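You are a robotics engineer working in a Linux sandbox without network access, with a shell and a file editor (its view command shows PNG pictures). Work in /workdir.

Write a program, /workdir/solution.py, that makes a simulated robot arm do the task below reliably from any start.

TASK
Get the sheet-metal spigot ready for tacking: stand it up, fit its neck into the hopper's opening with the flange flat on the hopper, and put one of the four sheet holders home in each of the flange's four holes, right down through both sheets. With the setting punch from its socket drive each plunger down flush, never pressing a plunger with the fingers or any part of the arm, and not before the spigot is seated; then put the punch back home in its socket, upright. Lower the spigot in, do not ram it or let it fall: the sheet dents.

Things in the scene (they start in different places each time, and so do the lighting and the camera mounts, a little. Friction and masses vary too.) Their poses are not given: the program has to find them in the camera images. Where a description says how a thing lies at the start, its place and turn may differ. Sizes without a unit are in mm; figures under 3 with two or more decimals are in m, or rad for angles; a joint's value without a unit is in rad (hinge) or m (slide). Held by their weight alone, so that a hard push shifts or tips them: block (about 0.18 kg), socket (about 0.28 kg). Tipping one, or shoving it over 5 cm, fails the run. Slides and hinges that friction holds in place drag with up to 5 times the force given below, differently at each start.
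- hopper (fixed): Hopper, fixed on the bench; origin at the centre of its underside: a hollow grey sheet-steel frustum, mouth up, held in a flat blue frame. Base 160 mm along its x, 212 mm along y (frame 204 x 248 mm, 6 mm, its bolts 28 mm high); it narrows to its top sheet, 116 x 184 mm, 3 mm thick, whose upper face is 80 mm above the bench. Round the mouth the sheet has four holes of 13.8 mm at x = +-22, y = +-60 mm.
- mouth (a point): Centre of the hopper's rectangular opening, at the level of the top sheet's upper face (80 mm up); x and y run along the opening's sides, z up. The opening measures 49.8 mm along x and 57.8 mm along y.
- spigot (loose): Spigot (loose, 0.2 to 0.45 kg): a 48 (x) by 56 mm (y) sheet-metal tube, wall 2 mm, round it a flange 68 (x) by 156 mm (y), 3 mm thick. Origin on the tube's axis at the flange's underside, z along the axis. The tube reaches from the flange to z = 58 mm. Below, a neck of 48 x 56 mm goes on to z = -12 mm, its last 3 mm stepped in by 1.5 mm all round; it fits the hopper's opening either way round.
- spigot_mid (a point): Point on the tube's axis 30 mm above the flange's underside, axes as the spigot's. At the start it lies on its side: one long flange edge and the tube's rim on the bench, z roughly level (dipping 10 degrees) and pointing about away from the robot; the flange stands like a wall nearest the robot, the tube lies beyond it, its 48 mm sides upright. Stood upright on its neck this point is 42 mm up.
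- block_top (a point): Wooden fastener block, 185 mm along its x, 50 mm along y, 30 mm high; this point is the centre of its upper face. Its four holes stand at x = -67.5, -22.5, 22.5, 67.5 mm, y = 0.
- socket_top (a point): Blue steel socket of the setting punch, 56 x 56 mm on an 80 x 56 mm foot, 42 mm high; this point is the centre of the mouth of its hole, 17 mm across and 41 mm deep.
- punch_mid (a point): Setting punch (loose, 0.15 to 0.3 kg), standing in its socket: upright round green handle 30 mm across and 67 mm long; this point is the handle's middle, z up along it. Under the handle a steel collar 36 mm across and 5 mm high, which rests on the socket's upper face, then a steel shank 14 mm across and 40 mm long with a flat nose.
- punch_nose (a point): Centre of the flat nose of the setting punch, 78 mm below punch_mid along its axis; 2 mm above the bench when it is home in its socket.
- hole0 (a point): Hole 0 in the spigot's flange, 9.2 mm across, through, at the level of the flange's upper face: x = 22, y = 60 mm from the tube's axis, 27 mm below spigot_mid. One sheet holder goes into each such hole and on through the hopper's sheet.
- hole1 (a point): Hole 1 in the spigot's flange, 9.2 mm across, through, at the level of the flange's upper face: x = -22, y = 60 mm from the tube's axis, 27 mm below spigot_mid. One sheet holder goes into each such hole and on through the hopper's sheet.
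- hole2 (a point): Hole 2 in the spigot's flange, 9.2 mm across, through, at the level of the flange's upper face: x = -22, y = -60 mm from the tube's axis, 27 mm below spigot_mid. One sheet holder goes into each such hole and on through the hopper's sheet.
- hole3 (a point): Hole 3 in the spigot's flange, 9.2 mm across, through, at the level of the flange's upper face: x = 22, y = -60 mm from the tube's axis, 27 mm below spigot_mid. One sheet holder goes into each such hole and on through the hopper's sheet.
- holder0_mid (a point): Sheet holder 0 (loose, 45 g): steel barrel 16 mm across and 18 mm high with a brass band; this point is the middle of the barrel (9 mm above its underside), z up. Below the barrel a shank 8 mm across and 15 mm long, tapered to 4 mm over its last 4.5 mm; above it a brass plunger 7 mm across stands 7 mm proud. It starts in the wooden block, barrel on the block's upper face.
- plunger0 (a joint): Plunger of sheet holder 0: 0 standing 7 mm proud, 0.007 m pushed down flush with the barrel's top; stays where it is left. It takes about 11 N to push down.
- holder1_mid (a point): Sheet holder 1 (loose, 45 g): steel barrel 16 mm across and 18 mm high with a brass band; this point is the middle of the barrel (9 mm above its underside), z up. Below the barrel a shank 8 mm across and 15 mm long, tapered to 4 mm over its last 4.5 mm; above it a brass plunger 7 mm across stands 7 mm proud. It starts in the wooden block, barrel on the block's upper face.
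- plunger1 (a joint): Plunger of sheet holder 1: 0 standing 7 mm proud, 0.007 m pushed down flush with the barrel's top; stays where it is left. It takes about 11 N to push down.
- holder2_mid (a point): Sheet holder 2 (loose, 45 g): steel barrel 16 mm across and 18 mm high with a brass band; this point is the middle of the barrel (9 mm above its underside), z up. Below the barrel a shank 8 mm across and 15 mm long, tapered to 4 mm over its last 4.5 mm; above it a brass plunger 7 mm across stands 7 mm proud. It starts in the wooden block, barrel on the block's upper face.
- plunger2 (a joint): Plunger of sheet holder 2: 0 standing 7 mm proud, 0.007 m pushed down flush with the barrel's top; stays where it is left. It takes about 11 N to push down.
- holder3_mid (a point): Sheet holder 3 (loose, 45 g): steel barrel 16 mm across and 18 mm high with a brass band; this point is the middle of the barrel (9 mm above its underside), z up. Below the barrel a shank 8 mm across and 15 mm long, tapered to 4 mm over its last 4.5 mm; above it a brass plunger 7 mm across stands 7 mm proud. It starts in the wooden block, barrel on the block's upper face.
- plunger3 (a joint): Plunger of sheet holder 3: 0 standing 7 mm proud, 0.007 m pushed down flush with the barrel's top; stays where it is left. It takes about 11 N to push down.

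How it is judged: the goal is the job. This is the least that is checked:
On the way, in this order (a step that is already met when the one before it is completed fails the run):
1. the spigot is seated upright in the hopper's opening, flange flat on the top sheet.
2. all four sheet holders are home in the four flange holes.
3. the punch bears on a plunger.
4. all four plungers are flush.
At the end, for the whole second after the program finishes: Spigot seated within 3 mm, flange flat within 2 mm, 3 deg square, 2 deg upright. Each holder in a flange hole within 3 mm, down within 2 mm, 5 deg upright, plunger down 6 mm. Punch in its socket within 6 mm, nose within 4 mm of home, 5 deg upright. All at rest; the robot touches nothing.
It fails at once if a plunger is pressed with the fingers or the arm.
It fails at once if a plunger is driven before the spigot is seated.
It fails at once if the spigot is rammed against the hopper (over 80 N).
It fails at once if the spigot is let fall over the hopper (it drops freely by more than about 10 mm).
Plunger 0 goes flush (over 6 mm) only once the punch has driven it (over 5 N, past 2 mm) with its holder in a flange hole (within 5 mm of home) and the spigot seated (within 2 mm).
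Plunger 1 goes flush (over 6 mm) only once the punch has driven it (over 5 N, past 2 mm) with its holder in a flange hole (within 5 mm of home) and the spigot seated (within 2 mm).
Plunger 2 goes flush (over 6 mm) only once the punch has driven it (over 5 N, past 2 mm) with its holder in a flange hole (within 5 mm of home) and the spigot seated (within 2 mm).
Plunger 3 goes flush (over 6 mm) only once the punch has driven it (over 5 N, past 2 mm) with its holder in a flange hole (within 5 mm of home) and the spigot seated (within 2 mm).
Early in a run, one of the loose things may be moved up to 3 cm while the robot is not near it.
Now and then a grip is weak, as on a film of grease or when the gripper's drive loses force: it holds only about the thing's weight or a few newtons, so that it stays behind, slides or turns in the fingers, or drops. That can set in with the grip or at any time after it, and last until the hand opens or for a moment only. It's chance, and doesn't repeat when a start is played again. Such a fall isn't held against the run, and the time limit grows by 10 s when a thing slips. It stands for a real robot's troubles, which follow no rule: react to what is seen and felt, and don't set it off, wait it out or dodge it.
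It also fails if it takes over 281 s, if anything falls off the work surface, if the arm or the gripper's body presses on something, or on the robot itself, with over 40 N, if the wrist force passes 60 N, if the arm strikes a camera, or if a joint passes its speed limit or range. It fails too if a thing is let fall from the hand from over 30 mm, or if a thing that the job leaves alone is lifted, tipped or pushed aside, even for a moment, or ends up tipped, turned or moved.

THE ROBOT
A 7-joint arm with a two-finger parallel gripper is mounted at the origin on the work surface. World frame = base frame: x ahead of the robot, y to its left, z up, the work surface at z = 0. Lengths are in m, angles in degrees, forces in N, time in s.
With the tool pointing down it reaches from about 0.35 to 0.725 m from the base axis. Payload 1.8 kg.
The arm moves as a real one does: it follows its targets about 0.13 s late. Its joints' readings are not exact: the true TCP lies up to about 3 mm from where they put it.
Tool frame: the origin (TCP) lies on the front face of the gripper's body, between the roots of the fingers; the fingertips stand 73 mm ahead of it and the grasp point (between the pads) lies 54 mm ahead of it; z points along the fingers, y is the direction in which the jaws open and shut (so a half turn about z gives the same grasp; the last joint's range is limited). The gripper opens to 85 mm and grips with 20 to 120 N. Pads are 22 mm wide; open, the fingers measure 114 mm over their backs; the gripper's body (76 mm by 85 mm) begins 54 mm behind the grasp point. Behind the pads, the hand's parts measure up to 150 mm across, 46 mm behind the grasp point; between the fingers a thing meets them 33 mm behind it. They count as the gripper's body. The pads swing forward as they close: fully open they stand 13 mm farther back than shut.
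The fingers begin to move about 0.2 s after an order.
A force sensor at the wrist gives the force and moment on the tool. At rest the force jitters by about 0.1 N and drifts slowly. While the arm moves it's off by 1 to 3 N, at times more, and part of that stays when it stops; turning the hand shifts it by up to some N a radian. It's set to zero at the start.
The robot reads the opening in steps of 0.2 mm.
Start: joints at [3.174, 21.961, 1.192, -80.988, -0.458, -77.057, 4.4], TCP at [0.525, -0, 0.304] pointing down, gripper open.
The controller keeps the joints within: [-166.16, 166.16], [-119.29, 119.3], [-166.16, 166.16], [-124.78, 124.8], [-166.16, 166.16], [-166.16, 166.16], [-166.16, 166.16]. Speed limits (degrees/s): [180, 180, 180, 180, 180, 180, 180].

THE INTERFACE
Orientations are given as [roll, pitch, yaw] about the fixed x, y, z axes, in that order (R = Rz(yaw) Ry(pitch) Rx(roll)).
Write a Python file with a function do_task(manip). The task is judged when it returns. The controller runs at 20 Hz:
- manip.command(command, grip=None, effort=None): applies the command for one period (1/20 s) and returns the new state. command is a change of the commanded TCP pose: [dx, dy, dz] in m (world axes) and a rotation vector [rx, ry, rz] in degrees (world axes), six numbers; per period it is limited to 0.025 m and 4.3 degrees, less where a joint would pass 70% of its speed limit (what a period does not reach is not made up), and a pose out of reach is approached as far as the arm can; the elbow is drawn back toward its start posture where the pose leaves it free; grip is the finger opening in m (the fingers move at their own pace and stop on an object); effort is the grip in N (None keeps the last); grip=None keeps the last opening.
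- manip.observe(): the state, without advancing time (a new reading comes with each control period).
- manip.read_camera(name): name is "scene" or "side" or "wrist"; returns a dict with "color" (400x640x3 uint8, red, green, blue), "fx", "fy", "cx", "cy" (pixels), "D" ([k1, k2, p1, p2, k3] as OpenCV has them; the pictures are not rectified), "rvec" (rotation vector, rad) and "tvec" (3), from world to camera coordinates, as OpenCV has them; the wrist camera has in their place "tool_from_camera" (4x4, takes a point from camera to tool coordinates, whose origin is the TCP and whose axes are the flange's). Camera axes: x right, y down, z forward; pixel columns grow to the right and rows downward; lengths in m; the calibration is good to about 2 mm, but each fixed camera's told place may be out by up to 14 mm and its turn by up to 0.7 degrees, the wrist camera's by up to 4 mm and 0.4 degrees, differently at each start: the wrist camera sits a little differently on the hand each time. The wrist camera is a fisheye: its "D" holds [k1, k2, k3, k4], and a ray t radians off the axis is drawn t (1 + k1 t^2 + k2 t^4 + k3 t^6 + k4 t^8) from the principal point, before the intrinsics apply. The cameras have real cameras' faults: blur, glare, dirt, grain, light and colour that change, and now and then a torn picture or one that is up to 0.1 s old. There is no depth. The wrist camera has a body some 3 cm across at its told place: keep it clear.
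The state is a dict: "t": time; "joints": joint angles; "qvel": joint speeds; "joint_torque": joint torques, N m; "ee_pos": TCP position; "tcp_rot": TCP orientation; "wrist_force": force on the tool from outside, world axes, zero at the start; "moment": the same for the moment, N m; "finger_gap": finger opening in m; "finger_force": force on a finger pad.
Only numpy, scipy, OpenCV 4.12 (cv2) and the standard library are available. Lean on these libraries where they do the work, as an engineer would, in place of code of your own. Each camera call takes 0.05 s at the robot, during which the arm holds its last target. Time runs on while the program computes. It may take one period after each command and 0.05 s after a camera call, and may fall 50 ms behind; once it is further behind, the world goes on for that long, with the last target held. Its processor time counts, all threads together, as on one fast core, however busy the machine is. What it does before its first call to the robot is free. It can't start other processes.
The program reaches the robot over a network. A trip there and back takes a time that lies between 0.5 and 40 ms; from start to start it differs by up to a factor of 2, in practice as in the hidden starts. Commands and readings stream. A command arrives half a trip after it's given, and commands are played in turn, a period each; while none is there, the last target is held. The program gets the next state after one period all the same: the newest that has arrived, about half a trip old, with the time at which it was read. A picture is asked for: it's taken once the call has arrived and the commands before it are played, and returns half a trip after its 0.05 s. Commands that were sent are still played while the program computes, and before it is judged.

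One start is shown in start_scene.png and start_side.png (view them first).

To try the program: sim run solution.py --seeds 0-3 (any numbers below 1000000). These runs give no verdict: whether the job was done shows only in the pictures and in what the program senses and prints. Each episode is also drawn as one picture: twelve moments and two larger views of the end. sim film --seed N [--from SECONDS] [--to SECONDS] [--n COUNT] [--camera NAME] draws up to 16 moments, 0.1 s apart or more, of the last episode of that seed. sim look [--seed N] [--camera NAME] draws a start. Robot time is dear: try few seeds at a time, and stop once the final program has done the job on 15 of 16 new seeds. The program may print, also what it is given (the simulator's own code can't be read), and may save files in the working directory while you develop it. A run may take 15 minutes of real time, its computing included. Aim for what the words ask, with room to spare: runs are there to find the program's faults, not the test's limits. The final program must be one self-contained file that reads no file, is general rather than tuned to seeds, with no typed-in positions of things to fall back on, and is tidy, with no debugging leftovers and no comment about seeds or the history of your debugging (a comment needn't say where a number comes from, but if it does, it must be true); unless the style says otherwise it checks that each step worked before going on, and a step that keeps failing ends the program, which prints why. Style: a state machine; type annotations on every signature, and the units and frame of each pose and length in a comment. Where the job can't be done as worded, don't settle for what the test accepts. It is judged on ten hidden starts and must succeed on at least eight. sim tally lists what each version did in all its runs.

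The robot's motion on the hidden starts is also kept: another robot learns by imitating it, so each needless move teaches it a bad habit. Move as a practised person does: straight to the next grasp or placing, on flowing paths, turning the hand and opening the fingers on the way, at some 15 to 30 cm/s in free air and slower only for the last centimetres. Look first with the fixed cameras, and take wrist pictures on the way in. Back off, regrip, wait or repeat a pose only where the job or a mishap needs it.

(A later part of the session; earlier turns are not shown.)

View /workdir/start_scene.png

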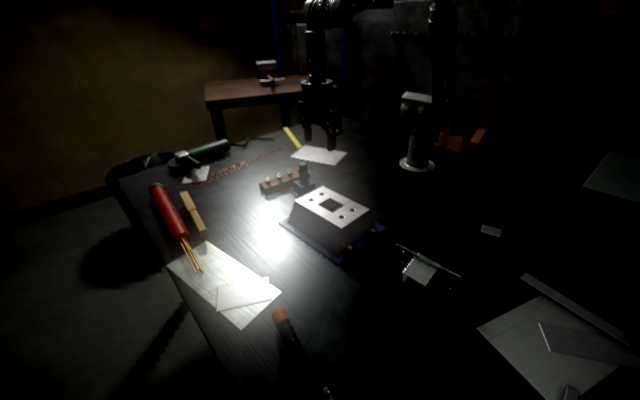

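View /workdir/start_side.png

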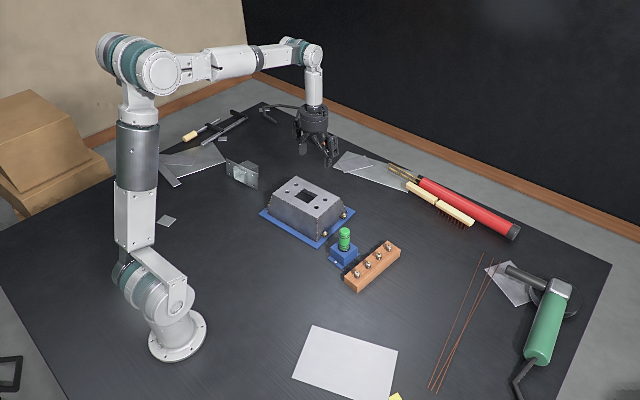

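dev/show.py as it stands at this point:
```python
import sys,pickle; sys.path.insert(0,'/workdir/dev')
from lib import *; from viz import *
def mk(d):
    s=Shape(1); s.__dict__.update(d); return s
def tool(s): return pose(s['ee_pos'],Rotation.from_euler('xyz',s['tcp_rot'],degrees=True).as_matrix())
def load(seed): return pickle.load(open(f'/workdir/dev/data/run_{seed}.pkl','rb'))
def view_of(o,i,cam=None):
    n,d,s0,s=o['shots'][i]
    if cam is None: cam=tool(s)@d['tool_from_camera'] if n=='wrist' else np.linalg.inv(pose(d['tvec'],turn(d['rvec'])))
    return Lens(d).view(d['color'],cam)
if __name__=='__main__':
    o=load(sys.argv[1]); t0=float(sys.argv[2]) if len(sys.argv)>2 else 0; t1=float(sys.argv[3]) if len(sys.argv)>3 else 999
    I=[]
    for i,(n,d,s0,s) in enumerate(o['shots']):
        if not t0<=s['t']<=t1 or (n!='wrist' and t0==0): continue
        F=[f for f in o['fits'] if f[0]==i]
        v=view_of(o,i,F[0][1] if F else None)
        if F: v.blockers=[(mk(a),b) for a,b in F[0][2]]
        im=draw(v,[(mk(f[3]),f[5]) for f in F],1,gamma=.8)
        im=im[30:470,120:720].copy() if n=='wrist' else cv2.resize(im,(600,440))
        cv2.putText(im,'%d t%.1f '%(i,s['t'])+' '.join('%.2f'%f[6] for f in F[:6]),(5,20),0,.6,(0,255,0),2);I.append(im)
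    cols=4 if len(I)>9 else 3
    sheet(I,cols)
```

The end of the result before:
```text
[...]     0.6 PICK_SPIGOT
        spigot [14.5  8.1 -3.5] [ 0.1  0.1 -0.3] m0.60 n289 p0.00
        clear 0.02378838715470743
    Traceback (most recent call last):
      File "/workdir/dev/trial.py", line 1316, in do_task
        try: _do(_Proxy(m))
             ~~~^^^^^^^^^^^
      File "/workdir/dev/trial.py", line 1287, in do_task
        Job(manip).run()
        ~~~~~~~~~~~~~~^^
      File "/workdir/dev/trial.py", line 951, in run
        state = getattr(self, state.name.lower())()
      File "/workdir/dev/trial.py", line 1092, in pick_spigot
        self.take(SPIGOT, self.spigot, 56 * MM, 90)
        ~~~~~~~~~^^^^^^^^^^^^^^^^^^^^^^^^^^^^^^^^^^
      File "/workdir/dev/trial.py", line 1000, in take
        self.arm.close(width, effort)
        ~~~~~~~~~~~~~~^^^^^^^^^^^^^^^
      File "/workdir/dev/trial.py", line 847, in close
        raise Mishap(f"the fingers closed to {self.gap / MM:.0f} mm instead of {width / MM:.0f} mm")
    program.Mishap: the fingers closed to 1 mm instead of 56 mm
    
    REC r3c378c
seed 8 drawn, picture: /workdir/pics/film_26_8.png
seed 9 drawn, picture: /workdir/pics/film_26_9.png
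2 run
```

```bash
cd /workdir/dev; cat > tr.py <<'E'
from show import *
np.set_printoptions(suppress=True,precision=1,linewidth=200)
o=load(sys.argv[1]);t0,t1=float(sys.argv[2]),float(sys.argv[3]);k=int(sys.argv[4]) if len(sys.argv)>4 else 1
for (c,g,s),G in list(zip(o['log'],o['goals']))[::k]:
    if t0<=s['t']<=t1:
        H=tool(s)@TCP_TO_GRASP
        print('%.2f'%s['t'],H[:3,3]/MM,(H-G)[:3,3]/MM,coordinates(H)[3:]/DEG,s['joints'].round(),s['wrist_force'],'gap %.1f ff %.0f'%(s['finger_gap']/MM,s['finger_force']))
E
python3 tr.py 9 2 6.2 2; python3 tr.py 8 19.6 21;python3 tr.py 8 3.3 4.4
```

View /workdir/pics/film_26_9.png

```text
2.09 [592.7 274.6 210. ] [ -3.1 -34.4  11.4] [ 0.7 20.3  0.1] [  21.   57.   17.  -26.   -4. -116.   30.] [ 0.6  0.7 -0.8] gap 85.0 ff 0
2.19 [595.  295.5 203.5] [ -3.7 -38.2  13.7] [ 1.4 21.4 -0.3] [  23.   62.   23.  -16.  -10. -122.   32.] [ 1.5  0.5 -0.6] gap 85.0 ff 0
2.29 [590.3 311.8 197.7] [ -9.8 -45.9  18.9] [ 2.6 22.7  0.4] [  23.   64.   34.  -12.  -18. -125.   33.] [-1.3  3.1 -0.7] gap 85.0 ff 0
2.39 [591.4 312.7 192.1] [ -7.8 -65.3  26.4] [ 1.9 23.2 -0.3] [  22.   65.   46.  -11.  -30. -127.   34.] [0.4 0.  0.3] gap 85.0 ff 0
2.49 [592.  314.9 185.9] [ -3.4 -76.6  34.3] [ 1.3 23.7 -0.7] [  20.   66.   58.  -11.  -40. -128.   36.] [-1.  -0.  -0.1] gap 85.0 ff 0
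2.59 [591.5 318.6 177.5] [  2.  -78.6  39.5] [ 0.8 24.5 -1. ] [  19.   67.   70.  -12.  -51. -129.   37.] [ 0.4 -0.9 -0.1] gap 85.0 ff 0
2.69 [586.5 329.6 166.3] [  2.1 -68.1  37.6] [ 0.7 25.4 -1.2] [  18.   68.   75.  -14.  -55. -129.   39.] [ 0.7 -0.4 -0.3] gap 85.0 ff 0
2.79 [581.  341.2 156.4] [  1.  -56.4  35.3] [ 0.8 26.  -1.2] [  19.   69.   75.  -16.  -54. -128.   41.] [ 0.9 -0.3  0.1] gap 85.0 ff 0
2.89 [575.1 352.6 146.9] [ -1.4 -45.   31.8] [ 1.1 26.8 -0.8] [  19.   69.   74.  -16.  -51. -127.   42.] [ 0.2  1.1 -0.2] gap 85.0 ff 0
3.13 [564.3 370.4 131.7] [-10.1 -27.2  20.7] [ 2.  27.9 -0.7] [  21.   70.   71.  -16.  -48. -126.   43.] [-0.2  0.4 -0.6] gap 85.0 ff 0
3.23 [565.4 369.7 127.4] [ -7.2 -29.1  23.5] [ 1.6 27.7 -1.1] [  21.   70.   69.  -18.  -46. -125.   43.] [ 0.7  0.1 -0.6] gap 85.0 ff 0
3.33 [565.  369.2 120.4] [ -6.2 -32.7  29.7] [ 1.4 27.9 -0.9] [  19.   70.   67.  -21.  -43. -123.   44.] [ 0.2 -0.2  0.5] gap 85.0 ff 0
3.43 [566.6 367.5 109.4] [ -1.8 -37.2  33.1] [ 0.7 27.5 -1.4] [  19.   69.   64.  -23.  -40. -121.   45.] [ 0.4 -1.5 -1.4] gap 85.0 ff 0
3.53 [563.3 373.3  98.2] [  0.6 -31.4  32.2] [ 0.9 27.6 -1.1] [  19.   69.   62.  -25.  -38. -119.   46.] [-0.4 -0.5  0.4] gap 85.0 ff 0
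3.63 [556.8 379.4  83.8] [ -0.4 -25.3  27.5] [ 1.1 27.9 -1.2] [  18.   69.   60.  -28.  -35. -116.   47.] [-0.2  0.  -1.1] gap 85.0 ff 0
3.73 [549.7 384.3  73.3] [ -1.9 -20.3  26.6] [ 1.4 28.2 -1. ] [  18.   69.   58.  -31.  -33. -113.   47.] [-0.6 -0.4 -1.5] gap 85.0 ff 0
3.83 [545.5 384.7  63.2] [ -1.6 -19.8  24.3] [ 1.2 28.1 -1.3] [  18.   69.   56.  -34.  -31. -111.   48.] [ 0.2 -0.5 -0.9] gap 85.0 ff 0
3.93 [539.9 386.6  58.4] [ -5.3 -17.9  22.9] [ 2.1 28.7 -0. ] [  17.   68.   54.  -37.  -28. -109.   47.] [ 1.  -0.2  6.9] gap 85.0 ff 3
4.03 [538.3 387.1  57.5] [ -6.6 -17.4  22.4] [ 2.  28.8  0.5] [  17.   67.   52.  -37.  -26. -108.   47.] [ 3.6 -0.7 16.8] gap 85.0 ff 9
4.13 [538.  387.1  57.3] [ -6.9 -17.3  22.2] [ 2.  28.8  0.7] [  18.   67.   51.  -37.  -24. -107.   47.] [ 3.7 -0.6 17.4] gap 85.0 ff 9
4.23 [538.  388.7  58. ] [ -6.9 -15.7  22.9] [ 2.1 28.8  1.2] [  18.   67.   49.  -37.  -23. -107.   46.] [ 5.5 -0.5 22. ] gap 81.6 ff 12
4.33 [535.4 394.9  61.3] [-9.6 -9.6 26.1] [ 2.8 29.1  2.3] [  19.   67.   48.  -37.  -21. -107.   46.] [ 4.1  1.2 24.2] gap 68.2 ff 13
4.43 [532.1 400.   64. ] [-12.9  -4.5  28.8] [ 3.4 29.5  3.4] [  19.   67.   47.  -36.  -20. -107.   45.] [ 4.5  3.7 27. ] gap 53.8 ff 14
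4.53 [531.1 397.9  66.3] [-13.9  -6.6  31.2] [ 3.5 29.7  2.9] [  20.   66.   46.  -36.  -19. -107.   45.] [ 1.1 -2.5 31.3] gap 38.4 ff 42
4.63 [533.3 393.3  67.7] [-11.7 -11.2  32.5] [ 3.  29.6  2.3] [  20.   66.   45.  -36.  -18. -107.   45.] [ 0.3 -4.2 36.9] gap 22.7 ff 43
4.73 [535.2 390.7  68.4] [ -9.7 -13.8  33.3] [ 2.6 29.2  1.8] [  20.   66.   43.  -35.  -18. -107.   44.] [ 1.1 -6.3 39.4] gap 7.6 ff 40
4.83 [535.8 390.1  68.4] [ -9.1 -14.4  33.2] [ 2.5 29.1  1.6] [  21.   66.   42.  -35.  -17. -107.   44.] [ 2.2 -3.6 38.5] gap 1.0 ff 46
3.34 [503.8 300.   60.9] [ 7.2  2.7 14.2] [ 8.  29.9  0. ] [ 23.  57.  14. -54.   1. -98.  26.] [ 2.  -0.1  0.8] gap 85.0 ff 0
3.39 [500.7 299.8  55.1] [ 6.7  2.9 12.9] [ 8. 30. -0.] [ 23.  57.  14. -55.   1. -97.  26.] [ 1.9 -0.3  0.9] gap 85.0 ff 0
3.44 [497.5 299.8  49.7] [ 5.4  3.2 10.9] [ 8.  30.1 -0. ] [ 24.  57.  14. -56.   1. -96.  26.] [0.8 0.7 0.4] gap 85.0 ff 0
3.49 [494.7 299.7  45. ] [3.9 3.2 8.5] [ 8.  30.1 -0. ] [ 24.  57.  13. -56.   1. -95.  26.] [1.1 0.1 0.5] gap 85.0 ff 0
3.54 [492.3 299.7  41.2] [2.  3.2 5.6] [ 8.1 30.1  0. ] [ 24.  57.  13. -57.   1. -94.  26.] [ 0.8  0.5 -0.3] gap 85.0 ff 0
3.59 [490.7 299.   38.3] [0.7 2.6 3.1] [ 8.  30.1  0. ] [ 24.  57.  13. -58.   2. -94.  25.] [1.  0.1 0.8] gap 85.0 ff 0
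3.64 [490.1 298.1  36.4] [0.1 1.7 1.3] [ 8.  30.1 -0.1] [ 24.  57.  13. -58.   2. -93.  25.] [1.1 0.  0.6] gap 85.0 ff 0
3.69 [489.8 297.6  35.5] [-0.2  1.2  0.4] [ 7.9 30.  -0.1] [ 24.  57.  13. -58.   2. -93.  25.] [ 1.5 -0.   0.5] gap 85.0 ff 0
3.74 [489.7 297.3  35.1] [-0.3  0.9 -0. ] [ 7.9 30.  -0. ] [ 24.  57.  13. -58.   2. -93.  25.] [1.5 0.1 0.8] gap 85.0 ff 0
3.79 [489.7 297.2  35. ] [-0.3  0.8 -0.1] [ 7.9 30.  -0. ] [ 24.  57.  13. -59.   2. -93.  25.] [1.5 0.1 0.9] gap 85.0 ff 0
3.84 [489.8 297.1  35.1] [-0.2  0.7 -0.1] [ 7.9 30.  -0. ] [ 24.  57.  13. -59.   2. -93.  25.] [1.6 0.1 0.8] gap 81.6 ff 0
3.89 [489.7 297.1  35.1] [-0.3  0.7 -0.1] [ 7.9 30.  -0. ] [ 24.  57.  13. -59.   2. -93.  25.] [1.5 0.1 0.9] gap 75.0 ff 0
3.94 [489.7 297.1  35.1] [-0.3  0.7 -0.1] [ 7.9 30.   0. ] [ 24.  57.  13. -59.   2. -93.  25.] [1.4 0.2 0.7] gap 68.2 ff 0
3.99 [489.7 297.   35.1] [-0.3  0.6 -0.1] [ 7.9 30.  -0. ] [ 24.  57.  13. -59.   2. -93.  25.] [1.4 0.3 0.9] gap 61.1 ff 0
4.04 [489.8 296.7  35.5] [-0.2  0.4  0.3] [ 7.9 30.  -0. ] [ 24.  57.  13. -59.   2. -93.  25.] [0.4 0.  6.6] gap 54.8 ff 99
4.09 [489.9 296.8  35.5] [-0.1  0.4  0.3] [ 7.8 30.  -0. ] [ 24.  57.  13. -59.   2. -93.  25.] [1.6 0.6 2.3] gap 54.8 ff 100
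4.14 [489.9 296.8  35.5] [-0.1  0.4 -0.1] [ 7.8 30.  -0. ] [ 24.  57.  13. -59.   2. -93.  25.] [1.3 0.5 1.8] gap 54.8 ff 100
4.19 [489.9 296.8  35.5] [-0.1  0.4 -1.5] [ 7.8 30.  -0. ] [ 24.  57.  13. -59.   2. -93.  25.] [1.4 0.4 1.9] gap 54.8 ff 100
4.24 [489.9 296.8  35.5] [-0.1  0.4 -4. ] [ 7.8 30.  -0. ] [ 24.  57.  13. -59.   2. -93.  25.] [1.3 0.3 1.2] gap 54.8 ff 100
4.29 [489.9 296.8  35.5] [-0.1  0.4 -7. ] [ 7.8 30.   0. ] [ 24.  57.  13. -59.   2. -93.  25.] [ 0.8  0.2 -1.7] gap 54.8 ff 100
4.34 [490.3 296.5  36.1] [ 0.3  0.  -8.7] [ 7.8 29.8 -0.1] [ 24.  57.  13. -59.   2. -93.  25.] [ 1.3  0.8 -4.2] gap 54.8 ff 99
4.39 [490.6 295.2  38.2] [ 0.7 -1.3 -8.6] [ 7.6 29.6 -0.4] [ 24.  56.  13. -59.   1. -93.  25.] [ 1.6  1.2 -3.3] gap 54.8 ff 99
```

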